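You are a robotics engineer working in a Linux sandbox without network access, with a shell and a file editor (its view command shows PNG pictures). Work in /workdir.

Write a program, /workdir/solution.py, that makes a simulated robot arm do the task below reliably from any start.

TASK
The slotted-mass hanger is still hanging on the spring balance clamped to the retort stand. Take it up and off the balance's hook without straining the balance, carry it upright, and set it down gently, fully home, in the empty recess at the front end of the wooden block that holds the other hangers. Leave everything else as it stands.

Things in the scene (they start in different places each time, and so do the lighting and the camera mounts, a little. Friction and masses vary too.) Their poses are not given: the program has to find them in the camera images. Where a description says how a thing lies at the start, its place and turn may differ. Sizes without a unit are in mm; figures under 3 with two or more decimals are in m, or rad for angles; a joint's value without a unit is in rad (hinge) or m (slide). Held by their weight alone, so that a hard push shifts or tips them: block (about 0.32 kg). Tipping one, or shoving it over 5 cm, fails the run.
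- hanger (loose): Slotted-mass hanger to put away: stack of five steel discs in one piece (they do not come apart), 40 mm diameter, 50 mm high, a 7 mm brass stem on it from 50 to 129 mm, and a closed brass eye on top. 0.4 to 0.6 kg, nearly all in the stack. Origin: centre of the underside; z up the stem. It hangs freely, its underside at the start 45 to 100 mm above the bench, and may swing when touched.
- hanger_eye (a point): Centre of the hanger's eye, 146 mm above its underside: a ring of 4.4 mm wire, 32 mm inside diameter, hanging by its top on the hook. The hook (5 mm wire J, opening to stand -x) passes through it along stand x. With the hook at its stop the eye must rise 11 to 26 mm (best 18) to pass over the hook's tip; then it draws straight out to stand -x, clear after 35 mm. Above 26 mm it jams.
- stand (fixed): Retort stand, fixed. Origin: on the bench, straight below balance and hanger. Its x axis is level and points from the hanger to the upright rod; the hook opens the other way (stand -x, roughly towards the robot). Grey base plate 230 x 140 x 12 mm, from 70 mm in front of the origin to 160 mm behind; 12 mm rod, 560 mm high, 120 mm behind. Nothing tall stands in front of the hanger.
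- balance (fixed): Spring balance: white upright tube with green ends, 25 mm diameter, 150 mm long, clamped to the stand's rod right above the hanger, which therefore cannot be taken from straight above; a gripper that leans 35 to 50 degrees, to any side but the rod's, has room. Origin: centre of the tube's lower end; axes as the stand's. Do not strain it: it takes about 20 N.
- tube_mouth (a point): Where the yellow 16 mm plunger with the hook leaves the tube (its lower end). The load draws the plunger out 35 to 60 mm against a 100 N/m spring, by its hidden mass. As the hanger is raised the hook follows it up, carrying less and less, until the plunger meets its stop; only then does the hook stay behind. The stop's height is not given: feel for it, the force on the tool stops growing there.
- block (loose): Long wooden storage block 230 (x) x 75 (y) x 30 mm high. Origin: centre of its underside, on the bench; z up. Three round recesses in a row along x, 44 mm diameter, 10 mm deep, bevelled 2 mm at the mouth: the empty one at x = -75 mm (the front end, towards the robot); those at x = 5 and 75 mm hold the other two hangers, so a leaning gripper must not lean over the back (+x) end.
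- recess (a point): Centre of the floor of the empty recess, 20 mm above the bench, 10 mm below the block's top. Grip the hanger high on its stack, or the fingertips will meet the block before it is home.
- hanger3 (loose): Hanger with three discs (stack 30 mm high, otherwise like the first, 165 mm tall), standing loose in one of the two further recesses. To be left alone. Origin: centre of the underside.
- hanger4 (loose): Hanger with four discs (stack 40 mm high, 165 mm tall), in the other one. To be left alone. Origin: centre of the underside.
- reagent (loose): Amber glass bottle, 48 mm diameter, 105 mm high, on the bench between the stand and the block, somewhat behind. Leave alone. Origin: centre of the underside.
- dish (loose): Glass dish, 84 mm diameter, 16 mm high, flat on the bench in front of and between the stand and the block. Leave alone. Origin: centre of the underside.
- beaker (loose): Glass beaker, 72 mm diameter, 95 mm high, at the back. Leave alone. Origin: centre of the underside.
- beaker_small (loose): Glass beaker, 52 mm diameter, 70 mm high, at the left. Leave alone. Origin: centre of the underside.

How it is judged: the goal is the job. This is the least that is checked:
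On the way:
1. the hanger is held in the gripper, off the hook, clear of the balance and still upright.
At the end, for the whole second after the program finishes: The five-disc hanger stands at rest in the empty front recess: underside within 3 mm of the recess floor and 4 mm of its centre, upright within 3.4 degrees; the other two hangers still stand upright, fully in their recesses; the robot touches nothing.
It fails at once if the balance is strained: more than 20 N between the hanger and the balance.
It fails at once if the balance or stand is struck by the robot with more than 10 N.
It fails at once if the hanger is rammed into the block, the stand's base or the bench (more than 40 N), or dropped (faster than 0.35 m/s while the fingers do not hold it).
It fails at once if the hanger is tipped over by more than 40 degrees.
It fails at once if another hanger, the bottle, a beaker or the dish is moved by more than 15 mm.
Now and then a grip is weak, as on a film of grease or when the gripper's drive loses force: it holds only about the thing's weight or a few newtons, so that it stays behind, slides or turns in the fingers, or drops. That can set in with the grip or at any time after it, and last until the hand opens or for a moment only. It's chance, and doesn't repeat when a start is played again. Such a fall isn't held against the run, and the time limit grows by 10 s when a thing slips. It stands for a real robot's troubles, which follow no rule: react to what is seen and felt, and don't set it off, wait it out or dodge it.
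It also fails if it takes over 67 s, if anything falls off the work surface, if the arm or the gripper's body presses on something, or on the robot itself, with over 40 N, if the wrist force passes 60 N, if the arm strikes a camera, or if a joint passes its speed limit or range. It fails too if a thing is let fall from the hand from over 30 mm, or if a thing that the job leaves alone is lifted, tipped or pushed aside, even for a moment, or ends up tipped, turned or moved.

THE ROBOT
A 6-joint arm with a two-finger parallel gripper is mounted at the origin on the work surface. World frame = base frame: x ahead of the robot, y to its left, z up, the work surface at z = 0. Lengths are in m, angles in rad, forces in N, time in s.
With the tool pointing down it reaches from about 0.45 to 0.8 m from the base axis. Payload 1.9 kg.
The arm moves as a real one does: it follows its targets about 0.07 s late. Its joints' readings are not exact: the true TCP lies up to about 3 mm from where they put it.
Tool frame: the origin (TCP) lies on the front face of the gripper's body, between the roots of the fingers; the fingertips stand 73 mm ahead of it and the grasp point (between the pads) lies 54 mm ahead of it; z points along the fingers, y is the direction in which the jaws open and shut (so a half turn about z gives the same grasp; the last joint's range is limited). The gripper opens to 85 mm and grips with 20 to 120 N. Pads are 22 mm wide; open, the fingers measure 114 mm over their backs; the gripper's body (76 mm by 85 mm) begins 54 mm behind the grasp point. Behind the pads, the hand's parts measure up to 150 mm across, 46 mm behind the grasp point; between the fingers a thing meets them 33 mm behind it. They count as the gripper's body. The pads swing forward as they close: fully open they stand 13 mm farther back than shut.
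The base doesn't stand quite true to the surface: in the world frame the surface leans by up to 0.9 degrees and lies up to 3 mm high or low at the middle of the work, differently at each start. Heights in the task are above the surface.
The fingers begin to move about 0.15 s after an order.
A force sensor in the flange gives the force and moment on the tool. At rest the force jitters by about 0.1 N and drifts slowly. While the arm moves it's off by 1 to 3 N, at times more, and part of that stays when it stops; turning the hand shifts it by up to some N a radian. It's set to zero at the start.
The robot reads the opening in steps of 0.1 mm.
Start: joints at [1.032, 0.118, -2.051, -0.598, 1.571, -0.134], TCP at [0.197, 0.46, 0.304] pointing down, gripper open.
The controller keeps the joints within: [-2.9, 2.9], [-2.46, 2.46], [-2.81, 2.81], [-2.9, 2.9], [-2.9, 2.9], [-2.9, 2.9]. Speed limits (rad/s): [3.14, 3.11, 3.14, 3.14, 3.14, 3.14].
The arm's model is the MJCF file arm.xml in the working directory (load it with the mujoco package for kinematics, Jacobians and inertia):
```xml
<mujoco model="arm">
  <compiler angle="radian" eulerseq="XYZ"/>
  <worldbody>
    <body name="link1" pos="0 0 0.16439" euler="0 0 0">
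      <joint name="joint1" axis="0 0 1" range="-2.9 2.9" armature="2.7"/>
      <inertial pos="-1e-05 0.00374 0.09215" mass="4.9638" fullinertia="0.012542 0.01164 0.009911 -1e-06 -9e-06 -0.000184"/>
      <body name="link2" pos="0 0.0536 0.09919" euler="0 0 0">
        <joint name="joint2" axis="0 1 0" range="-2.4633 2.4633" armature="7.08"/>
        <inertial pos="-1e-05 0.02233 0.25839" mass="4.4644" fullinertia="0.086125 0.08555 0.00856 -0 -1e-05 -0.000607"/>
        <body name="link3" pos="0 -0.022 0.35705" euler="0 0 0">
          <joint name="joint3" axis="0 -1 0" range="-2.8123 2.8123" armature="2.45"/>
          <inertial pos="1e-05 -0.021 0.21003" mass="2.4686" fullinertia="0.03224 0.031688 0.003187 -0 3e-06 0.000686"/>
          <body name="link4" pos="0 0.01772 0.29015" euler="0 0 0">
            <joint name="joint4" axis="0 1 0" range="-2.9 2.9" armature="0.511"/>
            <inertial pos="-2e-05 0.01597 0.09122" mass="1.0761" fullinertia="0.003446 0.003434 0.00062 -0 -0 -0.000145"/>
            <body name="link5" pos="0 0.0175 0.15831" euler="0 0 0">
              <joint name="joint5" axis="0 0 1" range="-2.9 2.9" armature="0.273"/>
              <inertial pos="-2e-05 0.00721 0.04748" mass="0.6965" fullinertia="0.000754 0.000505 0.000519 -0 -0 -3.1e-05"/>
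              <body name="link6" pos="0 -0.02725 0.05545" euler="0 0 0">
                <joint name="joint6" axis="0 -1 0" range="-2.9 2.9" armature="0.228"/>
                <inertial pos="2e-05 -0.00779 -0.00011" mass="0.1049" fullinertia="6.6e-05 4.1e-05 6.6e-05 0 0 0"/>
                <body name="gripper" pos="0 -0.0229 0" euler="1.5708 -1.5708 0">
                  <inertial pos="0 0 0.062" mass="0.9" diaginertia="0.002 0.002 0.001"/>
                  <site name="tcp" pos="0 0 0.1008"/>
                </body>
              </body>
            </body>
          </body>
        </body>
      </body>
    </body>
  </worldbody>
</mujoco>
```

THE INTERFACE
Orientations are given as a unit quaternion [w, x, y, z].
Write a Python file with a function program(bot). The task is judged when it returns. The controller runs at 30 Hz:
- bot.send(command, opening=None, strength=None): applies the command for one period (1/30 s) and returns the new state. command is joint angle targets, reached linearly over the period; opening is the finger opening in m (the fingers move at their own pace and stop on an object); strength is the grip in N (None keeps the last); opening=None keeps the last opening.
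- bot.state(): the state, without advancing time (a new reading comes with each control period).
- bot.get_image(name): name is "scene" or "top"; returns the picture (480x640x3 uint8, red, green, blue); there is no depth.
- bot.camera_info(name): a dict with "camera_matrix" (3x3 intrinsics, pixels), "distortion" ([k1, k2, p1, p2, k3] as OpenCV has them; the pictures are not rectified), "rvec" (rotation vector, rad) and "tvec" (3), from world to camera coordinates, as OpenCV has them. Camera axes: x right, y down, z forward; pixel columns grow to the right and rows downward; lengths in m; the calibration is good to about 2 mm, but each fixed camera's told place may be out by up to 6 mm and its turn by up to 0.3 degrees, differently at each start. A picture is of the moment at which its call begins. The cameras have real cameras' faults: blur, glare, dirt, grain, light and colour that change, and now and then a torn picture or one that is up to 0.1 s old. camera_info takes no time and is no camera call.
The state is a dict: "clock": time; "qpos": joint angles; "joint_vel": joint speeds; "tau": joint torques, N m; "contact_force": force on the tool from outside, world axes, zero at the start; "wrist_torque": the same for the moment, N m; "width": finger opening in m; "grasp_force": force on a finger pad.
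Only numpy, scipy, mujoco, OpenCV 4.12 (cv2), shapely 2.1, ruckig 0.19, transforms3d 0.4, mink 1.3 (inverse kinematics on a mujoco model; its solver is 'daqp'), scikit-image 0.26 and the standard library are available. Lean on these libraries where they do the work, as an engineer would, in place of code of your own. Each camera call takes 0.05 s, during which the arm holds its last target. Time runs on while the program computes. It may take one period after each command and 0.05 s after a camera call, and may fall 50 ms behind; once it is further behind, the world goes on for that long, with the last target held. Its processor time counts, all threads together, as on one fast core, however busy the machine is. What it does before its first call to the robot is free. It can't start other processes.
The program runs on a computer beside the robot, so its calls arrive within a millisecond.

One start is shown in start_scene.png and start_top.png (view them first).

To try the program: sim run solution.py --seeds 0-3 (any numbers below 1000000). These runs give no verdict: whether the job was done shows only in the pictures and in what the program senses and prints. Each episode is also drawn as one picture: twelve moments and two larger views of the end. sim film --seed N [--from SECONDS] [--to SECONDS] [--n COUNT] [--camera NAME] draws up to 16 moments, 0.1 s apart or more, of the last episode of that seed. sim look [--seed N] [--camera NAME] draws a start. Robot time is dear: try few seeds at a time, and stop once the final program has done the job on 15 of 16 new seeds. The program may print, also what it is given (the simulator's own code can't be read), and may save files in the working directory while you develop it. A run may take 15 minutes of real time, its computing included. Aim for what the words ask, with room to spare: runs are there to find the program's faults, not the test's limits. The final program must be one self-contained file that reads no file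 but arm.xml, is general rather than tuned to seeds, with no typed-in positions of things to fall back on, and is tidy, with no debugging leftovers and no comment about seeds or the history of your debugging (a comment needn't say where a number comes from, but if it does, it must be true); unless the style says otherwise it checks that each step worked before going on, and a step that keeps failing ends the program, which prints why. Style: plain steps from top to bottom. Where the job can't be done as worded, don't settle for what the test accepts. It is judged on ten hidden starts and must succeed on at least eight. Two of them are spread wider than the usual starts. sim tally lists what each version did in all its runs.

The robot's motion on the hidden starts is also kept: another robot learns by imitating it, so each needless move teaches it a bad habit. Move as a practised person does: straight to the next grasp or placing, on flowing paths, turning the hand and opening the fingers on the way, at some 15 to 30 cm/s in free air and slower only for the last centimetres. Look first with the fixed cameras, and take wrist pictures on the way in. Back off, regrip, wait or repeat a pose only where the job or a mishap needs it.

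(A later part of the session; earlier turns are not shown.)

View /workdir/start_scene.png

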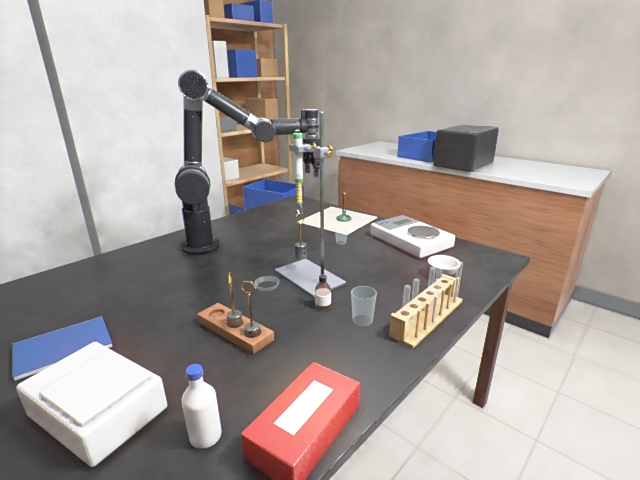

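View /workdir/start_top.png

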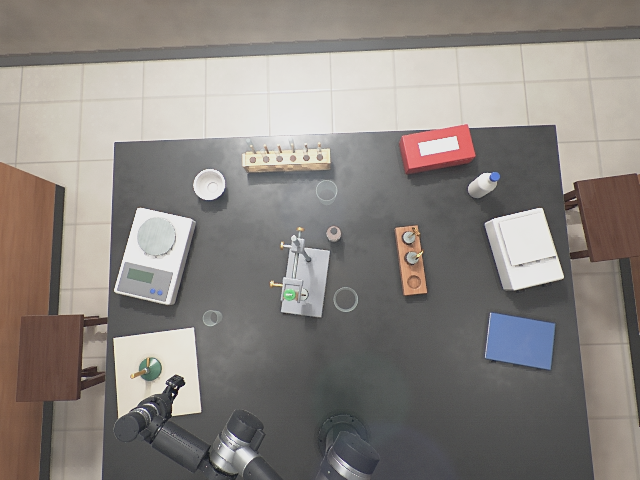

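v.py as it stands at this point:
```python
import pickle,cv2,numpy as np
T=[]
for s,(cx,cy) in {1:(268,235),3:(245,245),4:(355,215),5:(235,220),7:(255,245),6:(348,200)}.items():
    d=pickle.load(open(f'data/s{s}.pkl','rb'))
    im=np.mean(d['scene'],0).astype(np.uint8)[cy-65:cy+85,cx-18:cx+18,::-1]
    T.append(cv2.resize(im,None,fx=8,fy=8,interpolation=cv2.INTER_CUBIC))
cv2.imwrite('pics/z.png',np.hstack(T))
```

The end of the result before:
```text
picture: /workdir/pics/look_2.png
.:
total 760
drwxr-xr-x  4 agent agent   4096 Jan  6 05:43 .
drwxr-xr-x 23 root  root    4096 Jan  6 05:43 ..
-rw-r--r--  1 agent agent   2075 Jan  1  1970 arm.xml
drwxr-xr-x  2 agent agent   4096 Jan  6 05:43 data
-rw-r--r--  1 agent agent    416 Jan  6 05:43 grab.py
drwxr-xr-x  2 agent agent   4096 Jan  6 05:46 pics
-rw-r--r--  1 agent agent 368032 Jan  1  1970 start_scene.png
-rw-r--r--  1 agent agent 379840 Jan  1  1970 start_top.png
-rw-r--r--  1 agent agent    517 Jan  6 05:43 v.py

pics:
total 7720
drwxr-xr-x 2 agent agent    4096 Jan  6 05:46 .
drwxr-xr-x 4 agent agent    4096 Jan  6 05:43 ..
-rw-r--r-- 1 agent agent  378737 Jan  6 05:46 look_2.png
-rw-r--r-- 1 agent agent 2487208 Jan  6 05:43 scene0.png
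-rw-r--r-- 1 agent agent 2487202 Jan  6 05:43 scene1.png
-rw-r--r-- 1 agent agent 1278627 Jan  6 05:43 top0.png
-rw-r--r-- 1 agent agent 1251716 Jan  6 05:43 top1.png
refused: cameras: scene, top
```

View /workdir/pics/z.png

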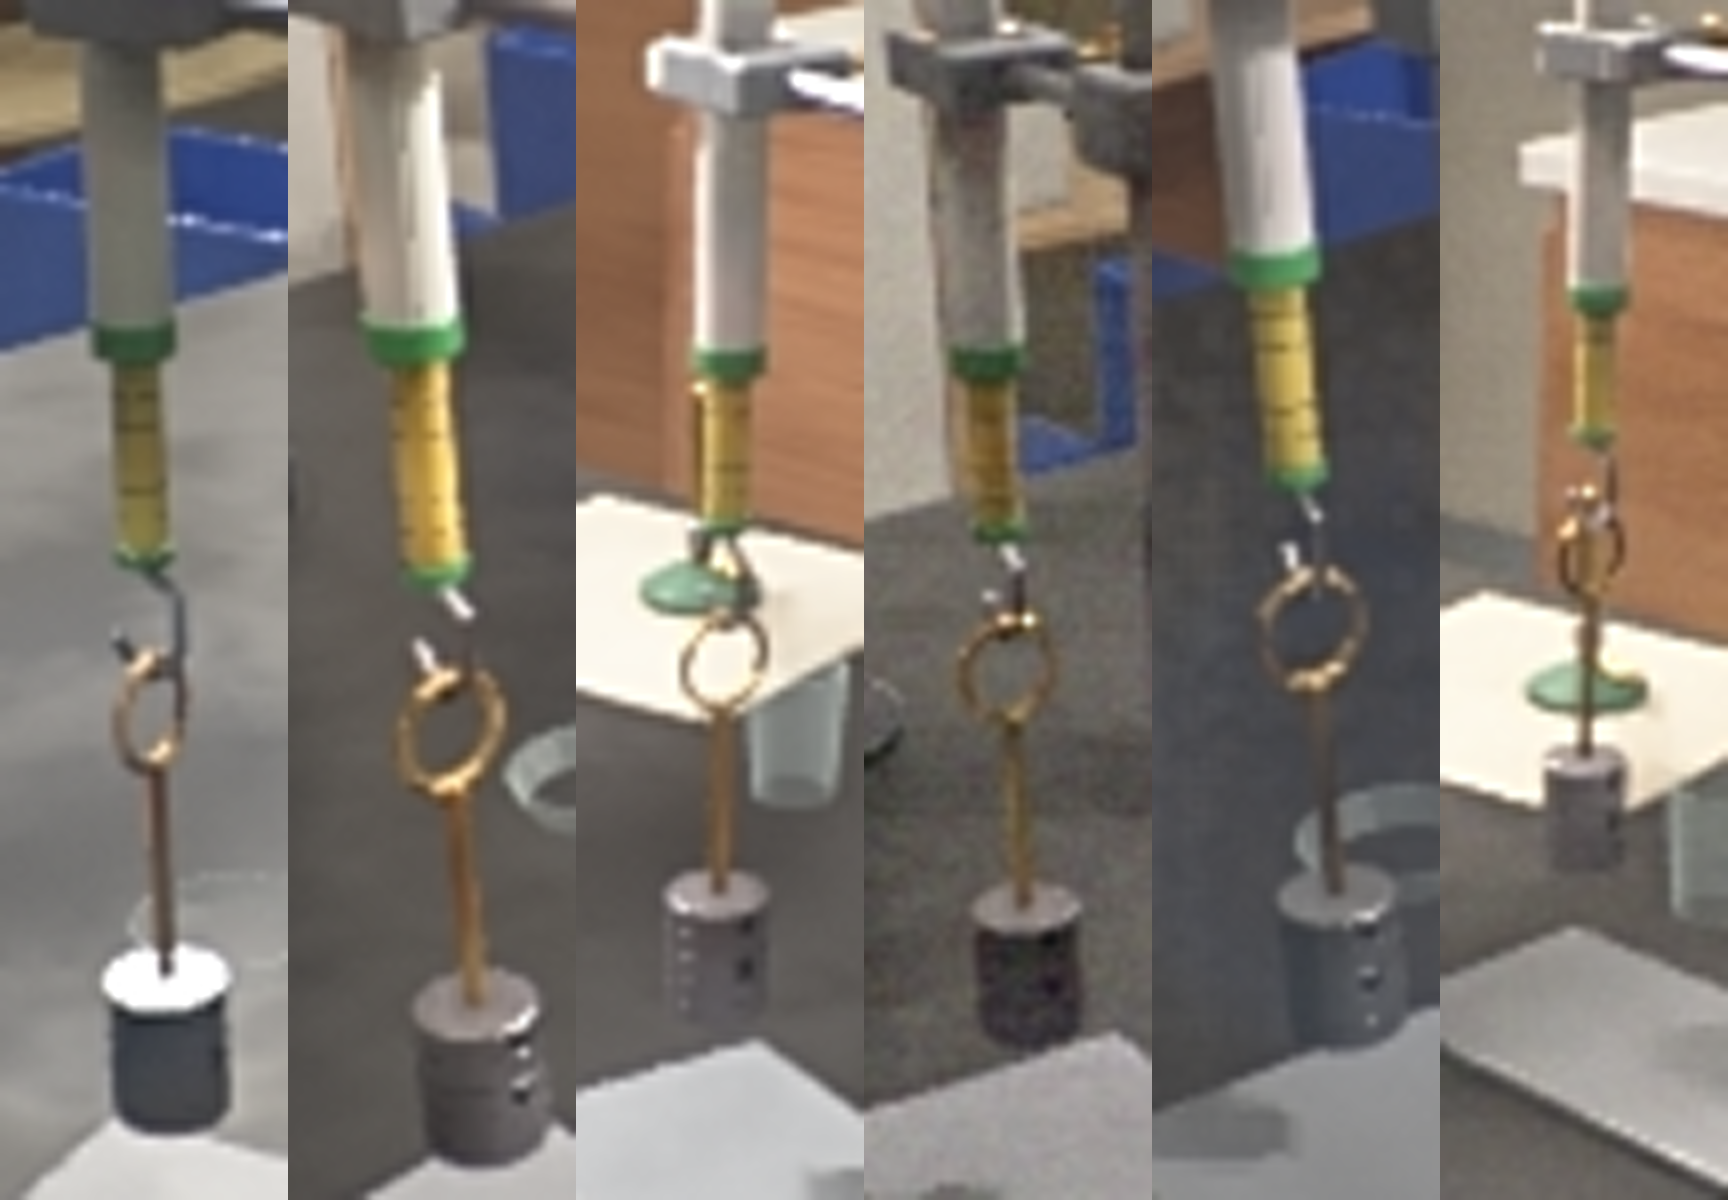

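```bash
cd /workdir; cat > kin.py <<'E'
import mujoco,numpy as np
from scipy.optimize import least_squares
from scipy.spatial.transform import Rotation as Rot
m=mujoco.MjModel.from_xml_path('arm.xml');d=mujoco.MjData(m)
def fk(q):
    d.qpos[:]=q;mujoco.mj_kinematics(m,d);R=d.site_xmat[0].reshape(3,3).copy();return d.site_xpos[0]+.054*R[:,2],R
q0=np.array([1.032, 0.118, -2.051, -0.598, 1.571, -0.134]);print(fk(q0))
def tool(back,lean,s):
    z=np.array([-np.cos(back)*np.sin(lean),-np.sin(back)*np.sin(lean),-np.cos(lean)]);y=s*np.array([-np.sin(back),np.cos(back),0]);return np.c_[np.cross(y,z),y,z]
for p in ([.5,-.25,.06],[.65,-.15,.06],[.5,.25,.06],[.72,.3,.2]):
  for side in(1,-1):
    for a in (50,65,80,95,110):
      back=np.arctan2(p[1],p[0])+np.pi-side*np.radians(a)
      R=tool(back,np.radians(45),side*(1 if fk(q0)[1][0,1]<0 else -1))
      r=least_squares(lambda q:np.r_[fk(q)[0]-p,.2*Rot.from_matrix(fk(q)[1]@R.T).as_rotvec()],q0)
      fk(r.x);print(p,side,a,r.x.round(2),round(r.cost,6),'j4',d.xpos[4].round(3),'j6',d.xpos[6].round(3))
E
python kin.py
cat > v.py <<'E'
import pickle,cv2,numpy as np
for s in range(8):
    d=pickle.load(open(f'data/s{s}.pkl','rb'))
    for n in('top','scene'):
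        im=np.mean(d[n],0).astype(np.uint8); f=im.astype(np.float32)
        g=(f[...,1]-np.maximum(f[...,0],f[...,2]))/(f[...,1]+20)
        k,l,st,c=cv2.connectedComponentsWithStats((g>.13).astype(np.uint8))
        print(s,n,[(tuple(c[i].round().astype(int).tolist()),int(st[i,4]),round(float(g[l==i].max()),2)) for i in range(1,k) if st[i,4]>3], [round(float(np.abs(x-f).mean()),1) for x in d[n]])
E
python v.py
```

```text
(array([0.19686186, 0.45962319, 0.24975299]), array([[ 3.93834927e-01,  9.19181141e-01, -2.82699907e-04],
       [ 9.19181168e-01, -3.93834959e-01, -6.88661754e-05],
       [-1.74637596e-04, -2.32730526e-04, -9.99999958e-01]]))
[0.5, -0.25, 0.06] 1 50 [-0.37  1.22 -2.08 -2.25  0.95 -2.34] 0.0 j4 [ 0.287 -0.058  0.099] j6 [ 0.471 -0.128  0.186]
[0.5, -0.25, 0.06] 1 65 [-0.34  1.08 -2.09 -1.89  0.83 -1.99] 0.0 j4 [ 0.305 -0.054  0.143] j6 [ 0.503 -0.124  0.186]
[0.5, -0.25, 0.06] 1 80 [-0.32  0.91 -2.05 -1.42  0.79 -1.62] 0.0 j4 [ 0.333 -0.06   0.198] j6 [ 0.536 -0.13   0.186]
[0.5, -0.25, 0.06] 1 95 [-0.33  0.79 -1.91 -0.92  0.81 -1.26] 0.0 j4 [ 0.373 -0.075  0.251] j6 [ 0.566 -0.143  0.186]
[0.5, -0.25, 0.06] 1 110 [-0.35  0.76 -1.72 -0.49  0.89 -0.96] 0.0 j4 [ 0.416 -0.1    0.292] j6 [ 0.591 -0.164  0.186]
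[0.5, -0.25, 0.06] -1 50 [-0.84 -3.38 -4.08  0.57  2.31 -1.13] 0.0 j4 [ 0.218 -0.168  0.14 ] j6 [ 0.385 -0.3    0.186]
[0.5, -0.25, 0.06] -1 65 [-0.85 -3.59 -4.1   1.01  2.36 -1.5 ] 0.0 j4 [ 0.233 -0.191  0.195] j6 [ 0.402 -0.328  0.186]
[0.5, -0.25, 0.06] -1 80 [-0.85  0.76 -2.05 -1.04  2.33 -1.86] 0.0 j4 [ 0.262 -0.221  0.248] j6 [ 0.425 -0.351  0.186]
[0.5, -0.25, 0.06] -1 95 [-0.82  0.71 -1.86 -0.59  2.26 -2.17] 0.0 j4 [ 0.301 -0.253  0.29 ] j6 [ 0.454 -0.367  0.186]
[0.5, -0.25, 0.06] -1 110 [-0.79  0.73 -1.65 -0.25  2.15 -2.42] 0.0 j4 [ 0.344 -0.277  0.318] j6 [ 0.486 -0.375  0.186]
[0.65, -0.15, 0.06] 1 50 [-0.15  1.23 -1.7  -1.89  0.96 -2.36] 0.0 j4 [ 0.399 -0.011  0.097] j6 [ 0.593 -0.038  0.186]
[0.65, -0.15, 0.06] 1 65 [-0.12  1.13 -1.69 -1.57  0.84 -2.02] 0.0 j4 [ 0.416 -0.001  0.139] j6 [ 0.624 -0.027  0.186]
[0.65, -0.15, 0.06] 1 80 [-0.11  1.02 -1.63 -1.14  0.79 -1.65] 0.0 j4 [0.444 0.001 0.193] j6 [ 0.657 -0.025  0.186]
[0.65, -0.15, 0.06] 1 95 [-0.11  0.96 -1.47 -0.67  0.81 -1.29] 0.0 j4 [ 0.484 -0.006  0.247] j6 [ 0.689 -0.03   0.186]
[0.65, -0.15, 0.06] 1 110 [-0.13  0.98 -1.23 -0.23  0.88 -0.98] 0.0 j4 [ 0.532 -0.02   0.289] j6 [ 0.718 -0.045  0.186]
[0.65, -0.15, 0.06] -1 50 [-0.53  1.14 -1.81 -1.74  2.28 -1.04] 0.0 j4 [ 0.353 -0.151  0.129] j6 [ 0.55  -0.226  0.186]
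[0.65, -0.15, 0.06] -1 65 [-0.55  1.01 -1.77 -1.33  2.35 -1.41] 0.0 j4 [ 0.37  -0.168  0.181] j6 [ 0.573 -0.249  0.186]
[0.65, -0.15, 0.06] -1 80 [-0.55  0.92 -1.64 -0.85  2.35 -1.78] 0.0 j4 [ 0.404 -0.188  0.236] j6 [ 0.601 -0.266  0.186]
[0.65, -0.15, 0.06] -1 95 [-0.53  0.91 -1.42 -0.4   2.28 -2.1 ] 0.0 j4 [ 0.449 -0.207  0.281] j6 [ 0.633 -0.274  0.186]
[0.65, -0.15, 0.06] -1 110 [-0.51  0.97 -1.15 -0.02  2.18 -2.37] 0.0 j4 [ 0.498 -0.22   0.313] j6 [ 0.665 -0.275  0.186]
[0.5, 0.25, 0.06] 1 50 [ 0.56  1.22 -2.08 -2.25  0.95 -2.34] 0.0 j4 [0.219 0.194 0.099] j6 [0.385 0.3   0.186]
[0.5, 0.25, 0.06] 1 65 [ 0.59  1.08 -2.09 -1.89  0.83 -1.99] 0.0 j4 [0.226 0.212 0.143] j6 [0.402 0.328 0.186]
[0.5, 0.25, 0.06] 1 80 [ 0.6   0.91 -2.05 -1.42  0.79 -1.62] 0.0 j4 [0.248 0.231 0.198] j6 [0.425 0.351 0.186]
[0.5, 0.25, 0.06] 1 95 [ 0.6   0.79 -1.91 -0.92  0.81 -1.26] 0.0 j4 [0.284 0.253 0.251] j6 [0.454 0.367 0.186]
[0.5, 0.25, 0.06] 1 110 [ 0.58  0.76 -1.72 -0.49  0.89 -0.96] 0.0 j4 [0.329 0.273 0.292] j6 [0.486 0.375 0.186]
[0.5, 0.25, 0.06] -1 50 [ 0.09  1.1  -2.21 -2.04  2.31 -1.13] 0.0 j4 [0.265 0.073 0.14 ] j6 [0.471 0.128 0.186]
[0.5, 0.25, 0.06] -1 65 [ 0.08  0.9  -2.18 -1.56  2.36 -1.5 ] 0.0 j4 [0.292 0.072 0.195] j6 [0.503 0.124 0.186]
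[0.5, 0.25, 0.06] -1 80 [ 0.08  0.76 -2.05 -1.04  2.33 -1.86] 0.0 j4 [0.334 0.077 0.248] j6 [0.536 0.13  0.186]
[0.5, 0.25, 0.06] -1 95 [ 0.1   0.71 -1.86 -0.59  2.26 -2.17] 0.0 j4 [0.383 0.089 0.29 ] j6 [0.566 0.143 0.186]
[0.5, 0.25, 0.06] -1 110 [ 0.14  0.73 -1.65 -0.25  2.15 -2.42] 0.0 j4 [0.428 0.108 0.318] j6 [0.591 0.164 0.186]
[0.72, 0.3, 0.2] 1 50 [ 0.46  1.04 -1.34 -1.34  0.96 -2.38] 0.0 j4 [0.434 0.27  0.236] j6 [0.608 0.358 0.326]
[0.72, 0.3, 0.2] 1 65 [ 0.48  0.99 -1.26 -1.01  0.84 -2.04] 0.0 j4 [0.442 0.288 0.276] j6 [0.627 0.385 0.326]
[0.72, 0.3, 0.2] 1 80 [ 0.49  0.97 -1.08 -0.56  0.79 -1.68] 0.0 j4 [0.463 0.305 0.329] j6 [0.652 0.406 0.326]
[0.72, 0.3, 0.2] 1 95 [ 0.49  1.04 -0.73 -0.03  0.8  -1.31] 0.0 j4 [0.499 0.323 0.383] j6 [0.682 0.42  0.326]
[0.72, 0.3, 0.2] 1 110 [ 0.48  1.33 -0.    0.6   0.87 -1.02] 2.7e-05 j4 [0.535 0.333 0.42 ] j6 [0.706 0.421 0.326]
[0.72, 0.3, 0.2] -1 50 [ 0.14  0.96 -1.4  -1.2   2.26 -0.98] 0.0 j4 [0.484 0.117 0.261] j6 [0.682 0.18  0.326]
[0.72, 0.3, 0.2] -1 65 [ 0.12  0.91 -1.29 -0.79  2.34 -1.34] 0.0 j4 [0.507 0.112 0.31 ] j6 [0.715 0.174 0.326]
[0.72, 0.3, 0.2] -1 80 [ 0.12  0.92 -1.04 -0.3   2.35 -1.71] 0.0 j4 [0.543 0.116 0.366] j6 [0.747 0.177 0.326]
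[0.72, 0.3, 0.2] -1 95 [ 0.13  1.06 -0.59  0.25  2.3  -2.05] 0.0 j4 [0.589 0.128 0.414] j6 [0.778 0.189 0.326]
[0.72, 0.3, 0.2] -1 110 [ 0.15  1.3  -0.    0.7   2.21 -2.29] 0.000116 j4 [0.609 0.142 0.436] j6 [0.787 0.203 0.327]
0 top [((198, 284), 109, 0.29), ((124, 362), 18, 0.17), ((132, 373), 76, 0.16)] [0.7, 0.7, 0.7, 0.7]
0 scene [((347, 133), 13, 0.22), ((346, 173), 8, 0.2)] [8.4, 6.7, 6.4, 9.4]
1 top [((405, 219), 104, 0.27), ((392, 233), 6, 0.18)] [0.7, 0.7, 0.8, 0.8]
1 scene [((264, 155), 38, 0.25), ((266, 212), 33, 0.25), ((350, 223), 7, 0.15)] [2.4, 1.8, 1.6, 2.4]
2 top [((277, 281), 110, 0.38), ((135, 359), 95, 0.27), ((122, 358), 19, 0.19), ((126, 369), 32, 0.18)] [5.3, 5.2, 5.2, 5.3]
2 scene [((310, 136), 37, 0.34), ((311, 181), 17, 0.27), ((351, 214), 6, 0.14)] [1.9, 1.3, 1.3, 1.7]
3 top [((455, 209), 132, 0.36), ((436, 222), 17, 0.27), ((137, 348), 31, 0.16), ((147, 356), 144, 0.18)] [1.8, 1.7, 1.7, 1.8]
3 scene [((237, 160), 88, 0.36), ((351, 216), 32, 0.17), ((243, 222), 59, 0.38), ((245, 252), 15, 0.24)] [2.4, 1.6, 1.5, 2.2]
4 top [((280, 207), 106, 0.35), ((286, 224), 4, 0.15), ((137, 270), 204, 0.17)] [3.4, 2.3, 2.4, 3.4]
4 scene [((357, 146), 38, 0.3), ((356, 195), 16, 0.26), ((350, 222), 9, 0.14), ((411, 227), 11, 0.14)] [4.4, 3.2, 3.1, 4.8]
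5 top [((396, 294), 107, 0.27)] [0.7, 0.7, 0.7, 0.7]
5 scene [((229, 149), 49, 0.35), ((233, 200), 24, 0.29), ((234, 221), 6, 0.17), ((343, 222), 19, 0.16)] [4.4, 4.3, 4.2, 4.4]
6 top [((199, 275), 130, 0.35), ((220, 275), 6, 0.23), ((219, 281), 5, 0.23), ((134, 356), 13, 0.17), ((139, 359), 11, 0.14), ((134, 363), 10, 0.19), ((144, 364), 5, 0.16), ((133, 372), 26, 0.15), ((20, 443), 4, 0.16), ((340, 444), 4, 0.21), ((625, 454), 4, 0.19)] [6.8, 6.5, 6.5, 6.8]
6 scene [((350, 130), 21, 0.3), ((349, 172), 12, 0.23)] [2.2, 2.2, 2.2, 2.2]
7 top [((424, 236), 126, 0.35), ((128, 260), 4, 0.14), ((134, 266), 74, 0.14), ((142, 270), 7, 0.14), ((133, 356), 31, 0.16), ((141, 365), 112, 0.17)] [0.8, 0.8, 0.8, 0.8]
7 scene [((247, 155), 74, 0.32), ((253, 213), 49, 0.33), ((255, 240), 17, 0.23)] [0.9, 0.8, 0.9, 1.0]
```

```bash
cd /workdir; cat > vis.py <<'E'
import cv2
import numpy as np
from scipy.spatial.transform import Rotation

cv2.setNumThreads(1)
X, Y, Z = np.eye(3)
CAMERAS = ("top", "scene")
STACK_R, STACK_H, EYE_Z, EYE_R = 0.020, 0.050, 0.146, 0.0182
RECESS = np.array([-0.075, 0.0, 0.020])


class Failure(Exception):
    """A step of the job could not be done."""


def turn(vector):
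    return Rotation.from_rotvec(vector).as_matrix()


def unit(v):
    return v / np.linalg.norm(v, axis=-1, keepdims=True)


def heading(angle):
    return np.array([np.cos(angle), np.sin(angle), 0.0])


# ---------------------------------------------------------------- cameras

class Camera:
    def __init__(self, matrix, distortion, rotation, centre):
        self.matrix, self.distortion = matrix, distortion
        self.rotation, self.centre = rotation, centre

    @classmethod
    def told(cls, info):
        rotation = turn(info["rvec"])
        return cls(info["camera_matrix"], info["distortion"], rotation, -rotation.T @ info["tvec"])

    def moved(self, change):
        return Camera(self.matrix, self.distortion, turn(change[3:]) @ self.rotation,
                      self.centre + change[:3])

    def project(self, points):
        local = (np.reshape(points, (-1, 3)) - self.centre) @ self.rotation.T
        pixels, _ = cv2.projectPoints(local, np.zeros(3), np.zeros(3), self.matrix, self.distortion)
        return pixels[:, 0]

    def at_height(self, pixel, z):
        """The point at height z that is seen at the pixel."""
        ideal = cv2.undistortPoints(np.array([[pixel]], float), self.matrix, self.distortion)[0, 0]
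        ray = self.rotation.T @ np.append(ideal, 1.0)
        return self.centre + ray * (z - self.centre[2]) / ray[2]


def to_lab(frames):
    picture = np.median(frames, axis=0) if len(frames) > 1 else frames[0]
    return cv2.cvtColor(picture.astype(np.uint8), cv2.COLOR_RGB2Lab).astype(np.float32) - (0, 128, 128)


def sample(picture, pixels):
    """Bilinear lookup of an N x M x 2 array of pixel positions."""
    return cv2.remap(picture, pixels.astype(np.float32), None, cv2.INTER_LINEAR,
                     borderMode=cv2.BORDER_REPLICATE)


# An outline has one row per point: position (3), direction (3), and the thickness of the wire
# that it is the middle of, or 0 for an edge. It is given in the thing's own frame, and depends
# on `view`, the camera's place in that frame.

def line(a, b, count, wire=0.0):
    a, b = np.asarray(a, float), np.asarray(b, float)
    points = a + np.outer((np.arange(count) + 0.5) / count, b - a)
    return np.c_[points, np.tile(unit(b - a), (count, 1)), np.full(count, wire)]


def arc(z, radius, u, v, count, wire=0.0, span=2 * np.pi):
    angle = ((np.arange(count) + 0.5) / count - 0.5)[:, None] * span
    points = z * Z + radius * (np.cos(angle) * u + np.sin(angle) * v)
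    return np.c_[points, np.cos(angle) * v - np.sin(angle) * u, np.full(count, wire)]


def facing(view):
    towards = unit(view * (1, 1, 0))
    return towards, np.cross(Z, towards)


def flanks(view, radius, low, high, count):
    side = facing(view)[1] * radius
    return np.vstack([line(s + low * Z, s + high * Z, count) for s in (side, -side)])


def box_outline(view, x0, x1, half_width, height, count):
    """The top face's edges, and the lower edges of the sides that are seen well."""
    corners = np.array([[x0, -half_width, 0], [x1, -half_width, 0], [x1, half_width, 0], [x0, half_width, 0]])
    parts = []
    for a, b in zip(corners, np.roll(corners, -1, axis=0)):
        n = int(count * np.linalg.norm(b - a) / (x1 - x0))
        parts.append(line(a + height * Z, b + height * Z, n))
        if unit(view - a) @ np.cross(unit(b - a), Z) > 0.4 and height > 0.02:
            parts.append(line(a, b, n // 2))
    return np.vstack(parts)


def is_overhead(view):
    return unit(view)[2] > 0.8


def stand_outline(view):
    plate = box_outline(view, -0.070, 0.160, 0.070, 0.012, 20)
    if is_overhead(view):
        return plate
    rod = np.vstack([flanks(view - 0.12 * X, 0.006, low, high, n)
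                     for low, high, n in ((0.04, 0.38, 14), (0.52, 0.555, 3))])
    rod[:, 0] += 0.12
    return np.vstack([plate, rod])


def tube_outline(view):
    if is_overhead(view):
        return arc(0.150, 0.014, X, Y, 16)
    towards, side = facing(view)
    return np.vstack([flanks(view, 0.0125, 0.015, 0.085, 7), flanks(view, 0.008, -0.035, -0.006, 4),
                      arc(0.0, 0.014, towards, side, 4, span=1.6),
                      arc(0.150, 0.014, -towards, side, 4, span=1.6)])


def hanger_outline(view):
    """The eye lies in the y-z plane."""
    towards, side = facing(view)
    parts = [arc(STACK_H, STACK_R, X, Y, 20), arc(EYE_Z, EYE_R, Y, Z, 20, wire=0.0044),
             line(0.058 * Z, 0.124 * Z, 5 if is_overhead(view) else 14, wire=0.007)]
    if not is_overhead(view):
        parts += [flanks(view, STACK_R, 0.004, 0.046, 5), arc(0.0, STACK_R, towards, side, 5, span=2.2)]
    return np.vstack(parts)


def block_outline(view):
    rim = arc(0.029, 0.023, X, Y, 24, wire=0.003) if is_overhead(view) else arc(0.030, 0.0235, X, Y, 16)
    rim[:, 0] += RECESS[0]
    return np.vstack([box_outline(view, -0.115, 0.115, 0.0375, 0.030, 24), rim])


class Trace:
    """A thing's outline as one camera should see it."""

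    def __init__(self, camera, outline, position, rotation):
        rows = outline((camera.centre - position) @ rotation)
        self.local = rows[:, :3]
        points = position + self.local @ rotation.T
        self.pixels = camera.project(points)
        along = unit(camera.project(points + 1e-4 * rows[:, 3:6] @ rotation.T) - self.pixels)
        self.normals = along[:, ::-1] * (1, -1)
        self.wire = rows[:, 6] * camera.matrix[0, 0] / np.linalg.norm(points - camera.centre, axis=1)

    def contrast(self, picture, shifts):
        """How clearly each point (rows) shows at each pixel shift (columns)."""
        at = self.pixels[:, None] + shifts
        is_wire = (self.wire > 0)[:, None]
        step = (np.where(self.wire > 0, self.wire / 2 + 0.9, 0.7)[:, None] * self.normals)[:, None]
        left, middle, right = (sample(picture, at + k * step) for k in (-1, 0, 1))
        edge = np.linalg.norm(left - right, axis=2)
        ridge = np.linalg.norm(middle - (left + right) / 2, axis=2) - 0.4 * edge
        return np.where(is_wire, np.maximum(ridge, 0), edge)

    def match(self, picture, shifts):
        """Score from 0 to 1 of the whole outline at each pixel shift."""
        contrast = self.contrast(picture, shifts)
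        return np.mean(contrast / (contrast + 20), axis=0)

    def snap(self, picture, reach):
        """Distance along its normal from each point to the feature in the picture, and a weight."""
        offsets = np.arange(-reach, reach + 0.01, 0.125)
        contrast = self.contrast(picture, offsets[:, None] * self.normals[:, None])
        contrast = cv2.GaussianBlur(contrast.astype(np.float32), (9, 1), 2)
        best = contrast.argmax(axis=1)
        peak = contrast.max(axis=1)
        return offsets[best], (best > 0) * (best < len(offsets) - 1) * peak ** 2 / (peak ** 2 + 15 ** 2)


def grid(reach, step, dimensions):
    axis = np.arange(-reach, reach + step / 2, step)
    return np.stack(np.meshgrid(*[axis] * dimensions), axis=-1).reshape(-1, dimensions)


def fit(layout, start, spread, pictures, reaches):
    """Adjust the parameters, which are known to within `spread`, until the outlines lie on the
    pictures. layout(parameters) gives the cameras and a list of (outline, position, rotation)."""
    values = np.array(start, float)
    for reach in reaches:
        cameras, things = layout(values)
        pairs = [(name, i) for name in pictures for i in range(len(things))]
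        traces = [Trace(cameras[name], *things[i]) for name, i in pairs]
        offset, weight = np.hstack([t.snap(pictures[name], reach) for t, (name, _) in zip(traces, pairs)])

        def motion(change):
            cameras, things = layout(values + change)
            return np.hstack([((cameras[name].project(things[i][1] + t.local @ things[i][2].T) - t.pixels)
                               * t.normals).sum(axis=1) for t, (name, i) in zip(traces, pairs)])

        jacobian = np.array([motion(change) for change in np.diag(spread) * 0.01]).T / 0.01
        prior, step = (values - start) / spread, np.zeros(len(values))
        for scale in np.geomspace(reach, 0.4, 8):
            w = weight / (1 + ((offset - jacobian @ step) / scale) ** 2) / 0.6 ** 2
            step = np.linalg.solve(jacobian.T * w @ jacobian + np.eye(len(values)),
                                   jacobian.T * w @ offset - prior)
        values += step * spread
    return values


def greenness(picture):
    return np.clip(-picture[..., 1] + np.median(picture[..., 1]) - 8, 0, 25)


def find_balance(cameras, pictures):
    """Rough place of the tube's mouth, from its green ends."""
    green = cv2.GaussianBlur(greenness(pictures["top"]), (0, 0), 2)
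    seen = cv2.GaussianBlur(cv2.dilate(greenness(pictures["scene"]), np.ones((3, 3))), (0, 0), 2)
    count, labels, _, centres = cv2.connectedComponentsWithStats(np.uint8(green > 0.5 * green.max()))
    best, mouth = 0.0, None
    for i in range(1, count):
        caps = np.array([cameras["top"].at_height(centres[i], z) for z in np.arange(0.38, 0.60, 0.002)])
        ends = np.stack([cameras["scene"].project(caps - drop * Z) for drop in (0.008, 0.145)])
        score = sample(seen, ends).sum(axis=0) * green[labels == i].max()
        if score.max() > best:
            best, mouth = score.max(), caps[score.argmax()] - 0.150 * Z
    if mouth is None:
        raise Failure("the balance is not to be seen")
    return mouth


def find_block(camera, picture):
    """Rough x, y and heading of the block: the wood-coloured patch of its size."""
    cell = 0.004
    xs, ys = np.arange(0.30, 0.95, cell), np.arange(-0.55, 0.55, cell)
    plane = np.stack(np.broadcast_arrays(xs[:, None], ys, 0.03), axis=-1)
    plan = sample(picture, camera.project(plane).reshape(len(xs), len(ys), 2))
    colour = plan[..., 1:] - np.median(plan[..., 1:], axis=(0, 1))
    wood = np.clip(colour.min(axis=2) / 8, 0, 1).astype(np.float32)
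    offsets = grid(36 * cell, cell, 2)[:, ::-1]
    best = (0.0,)
    for yaw in np.radians(np.arange(-60, 61, 4)):
        u, v = np.abs(offsets @ turn(yaw * Z)[:2, :2]).T
        inside = (u < 0.115) & (v < 0.0375)
        around = (u < 0.135) & (v < 0.0575) & ~inside
        kernel = (inside / inside.sum() - around / around.sum()).reshape(73, 73)
        score = cv2.filter2D(wood, -1, kernel.astype(np.float32))
        i, j = np.unravel_index(score.argmax(), score.shape)
        best = max(best, (score[i, j], xs[i], ys[j], yaw))
    if best[0] < 0.35:
        raise Failure("the block is not to be seen")
    return best[1:]


def survey(cameras, pictures):
    mouth = find_balance(cameras, pictures)
    block = find_block(cameras["top"], pictures["top"])

    # The stand's heading and its foot, from the base plate.
    foot, shifts = mouth * (1, 1, 0), grid(5, 1, 2)
    yaws = np.radians(np.arange(-60, 61, 2.5))
    scores = np.array([Trace(cameras["top"], stand_outline, foot, turn(yaw * Z)).match(pictures["top"], shifts)
                       for yaw in yaws])
    i, j = np.unravel_index(scores.argmax(), scores.shape)
    foot = cameras["top"].at_height(cameras["top"].project(foot)[0] + shifts[j], 0.0)

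    def layout(p):
        tilt = turn([p[13], p[14], 0])
        stand = tilt @ turn(p[17] * Z)

        def on_bench(x, y):
            return np.array([x, y, p[12] + p[13] * y - p[14] * (x - 0.6)])

        base = on_bench(p[15], p[16])
        things = [(stand_outline, base, stand), (tube_outline, base + p[18] * tilt[:, 2], stand),
                  (block_outline, on_bench(p[19], p[20]), tilt @ turn(p[21] * Z))]
        return {"top": cameras["top"].moved(p[0:6]), "scene": cameras["scene"].moved(p[6:12])}, things

    start = np.r_[np.zeros(15), foot[:2], yaws[i], mouth[2], block]
    spread = np.r_[([0.003] * 3 + [0.0025] * 3) * 2, 0.002, 0.007, 0.007, 0.02, 0.02, 0.1, 0.02, 0.02, 0.02, 0.1]
    p = fit(layout, start, spread, pictures, (5, 3, 2, 1.5))
    cams, (stand, tube, block) = layout(p)

    heights = np.arange(0.030, 0.120, 0.001)
    score = 0
    for name in CAMERAS:
        trace = Trace(cams[name], hanger_outline, stand[1] + 0.075 * stand[2][:, 2], stand[2])
        path = cams[name].project(stand[1] + np.outer(np.r_[0.075, heights] + 0.1, stand[2][:, 2]))
        score = score + trace.match(pictures[name], path[1:] - path[0])
    h = heights[score.argmax()]
    def hl(q):
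        return cams, [(hanger_outline, stand[1] + stand[2] @ q[:3], stand[2] @ turn(q[3] * Z))]
    q = fit(hl, [0, 0, h, 0], np.array([.001, .001, .005, .15]), pictures, (2, 1.5))
    return cams, [stand, tube, block, hl(q)[1][0]], p, start, q, score.max()
E
sed -i 's/.astype(np.float32) - (0, 128, 128)/.astype(np.float32) - np.float32([0, 128, 128])/' vis.py
cat > ov.py <<'E'
import pickle,cv2,numpy as np,time,sys
from vis import *
np.set_printoptions(precision=1,suppress=True,linewidth=200)
def overlay(img,cam,things,centre,w,h,k=6):
    c=cam.project(centre)[0].astype(int); x0,y0=c[0]-w//2,c[1]-h//2
    im=cv2.resize(np.ascontiguousarray(img[y0:y0+h,x0:x0+w,::-1]),None,fx=k,fy=k,interpolation=cv2.INTER_CUBIC)
    for t in things:
        for p in Trace(cam,*t).pixels:
            cv2.circle(im,tuple((((p-(x0,y0)+.5)*k-.5)*16).astype(int).tolist()),24,(255,0,255),-1,cv2.LINE_AA,4)
    return im
if __name__=='__main__':
  rows=[]
  for s in range(8):
    d=pickle.load(open(f'data/s{s}.pkl','rb'))
    t=time.process_time()
    pics={n:to_lab(d[n][:3]) for n in CAMERAS}
    cams,things,p,st,q,sc=survey({n:Camera.told(d['info'][n]) for n in CAMERAS},pics)
    print(s,round(time.process_time()-t,2),p[:15]*1e3,p[15:]*1e3,(p-st)[15:]*1e3,q*1e3,round(sc,2), round(1e3*(p[18]-q[2]),1))
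    im={n:np.mean(d[n],0).astype(np.uint8) for n in CAMERAS}
    a=overlay(im['scene'],cams['scene'],things,things[0][1]+[.04,0,.25],100,240,5)
    b=np.vstack([overlay(im['top'],cams['top'],things,things[0][1]+[.04,0,.2],90,90,5),overlay(im['top'],cams['top'],things,things[2][1],90,80,5),overlay(im['scene'],cams['scene'],things,things[2][1],90,70,5)])
    rows.append(np.hstack([a,b]))
  for i in range(4): cv2.imwrite(f'pics/o{i}.png',np.hstack(rows[2*i:2*i+2]))
E
OMP_NUM_THREADS=1 python ov.py
```

View /workdir/pics/o0.png

View /workdir/pics/o1.png

```text
0 0.32 [-1.1 -1.4  1.5  0.9 -0.3 -0.5  1.1  1.5 -4.4  4.9 -0.8 -0.6  1.3  7.6  2.3] [ 494.4  298.  -343.3  325.6  574.2 -108.1  158.5] [ -2.2  -0.9   5.7 -12.4  -1.8  -2.1  18.9] [ 0.   0.2 54.1 92.8] 1.06 271.5
1 0.22 [ 1.5 -2.9  2.8 -1.1 -1.7 -0.  -1.7  3.2  1.5 -0.  -1.   0.4 -1.9  3.1 10.4] [ 637.5 -172.9  312.5  341.   572.8  235.9  -63.3] [ 3.8 -7.4  7.1  9.   4.8 -6.1  6.6] [ 0.4 -0.6 71.9 28.8] 1.19 269.1
2 0.22 [ 0.2 -2.8  1.1 -0.1 -1.2 -0.5 -0.2  2.9 -2.5  2.5 -0.4 -1.7  0.6  8.6 -5.1] [ 501.   121.4 -289.5  334.6  554.2 -295.3 -313.9] [  0.1  -2.5 -27.7   4.6   2.2  -1.3 -34.7] [-0.1  0.2 53.5 -1.3] 0.89 281.1
3 0.21 [ -0.7   1.5  -1.5   0.5   0.7   0.6   0.7  -1.5   2.7  -2.7   0.4  -1.4  -0.5   5.2 -11.2] [ 660.9 -272.8   57.5  333.   460.9  258.1 -235.7] [ -2.3   1.3  13.8   3.    0.9   0.1 -26.2] [-0.3 -0.1 69.2 21.4] 0.98 263.9
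4 0.22 [ 1.  -0.7  0.3 -0.8  0.8  1.6 -1.2  0.6 -3.   3.2 -1.6 -0.2  1.2 -3.3  9. ] [ 670.1  130.7 -292.3  333.8  623.6 -174.7 -228.6] [  3.4   0.8  13.1 -10.2   3.6  -0.7 -19.2] [ 0.5  0.2 77.3 25.5] 0.93 256.6
5 0.21 [ 1.  -0.7  2.2  0.3 -0.5  2.1 -1.   0.7  1.1  0.8 -1.8 -0.7 -1.4 11.4  0.4] [ 457.6 -147.5 -153.1  331.1  542.7  327.5 -319.3] [ 0.7 -3.6 21.5  3.1 -1.3  1.5 29.8] [ -0.8  -0.1  68.5 133.9] 0.89 262.6
6 0.23 [ 0.8 -0.8 -1.3 -0.8  1.4  0.3 -1.   0.8 -0.5  1.9 -0.2 -0.6  0.8 -2.6  8.8] [ 519.1  288.2  -83.6  345.2  531.6 -182.6 -114.7] [ 0.5  1.9  3.6 -8.8  3.6 -0.6 24.9] [ 0.4  0.2 90.4 -3.4] 1.17 254.8
7 0.22 [ 2.4 -0.4  1.6  1.1 -0.2 -0.5 -2.4  0.3 -1.6  3.2  1.4  0.8  0.  10.  -8.8] [ 604.9 -202.8 -195.4  340.3  556.5  300.6  227.1] [ -0.4   0.2 -20.9  10.3   0.5   2.6  17.7] [ 0.1 -0.4 65.2 56.9] 1.0 275.1
```

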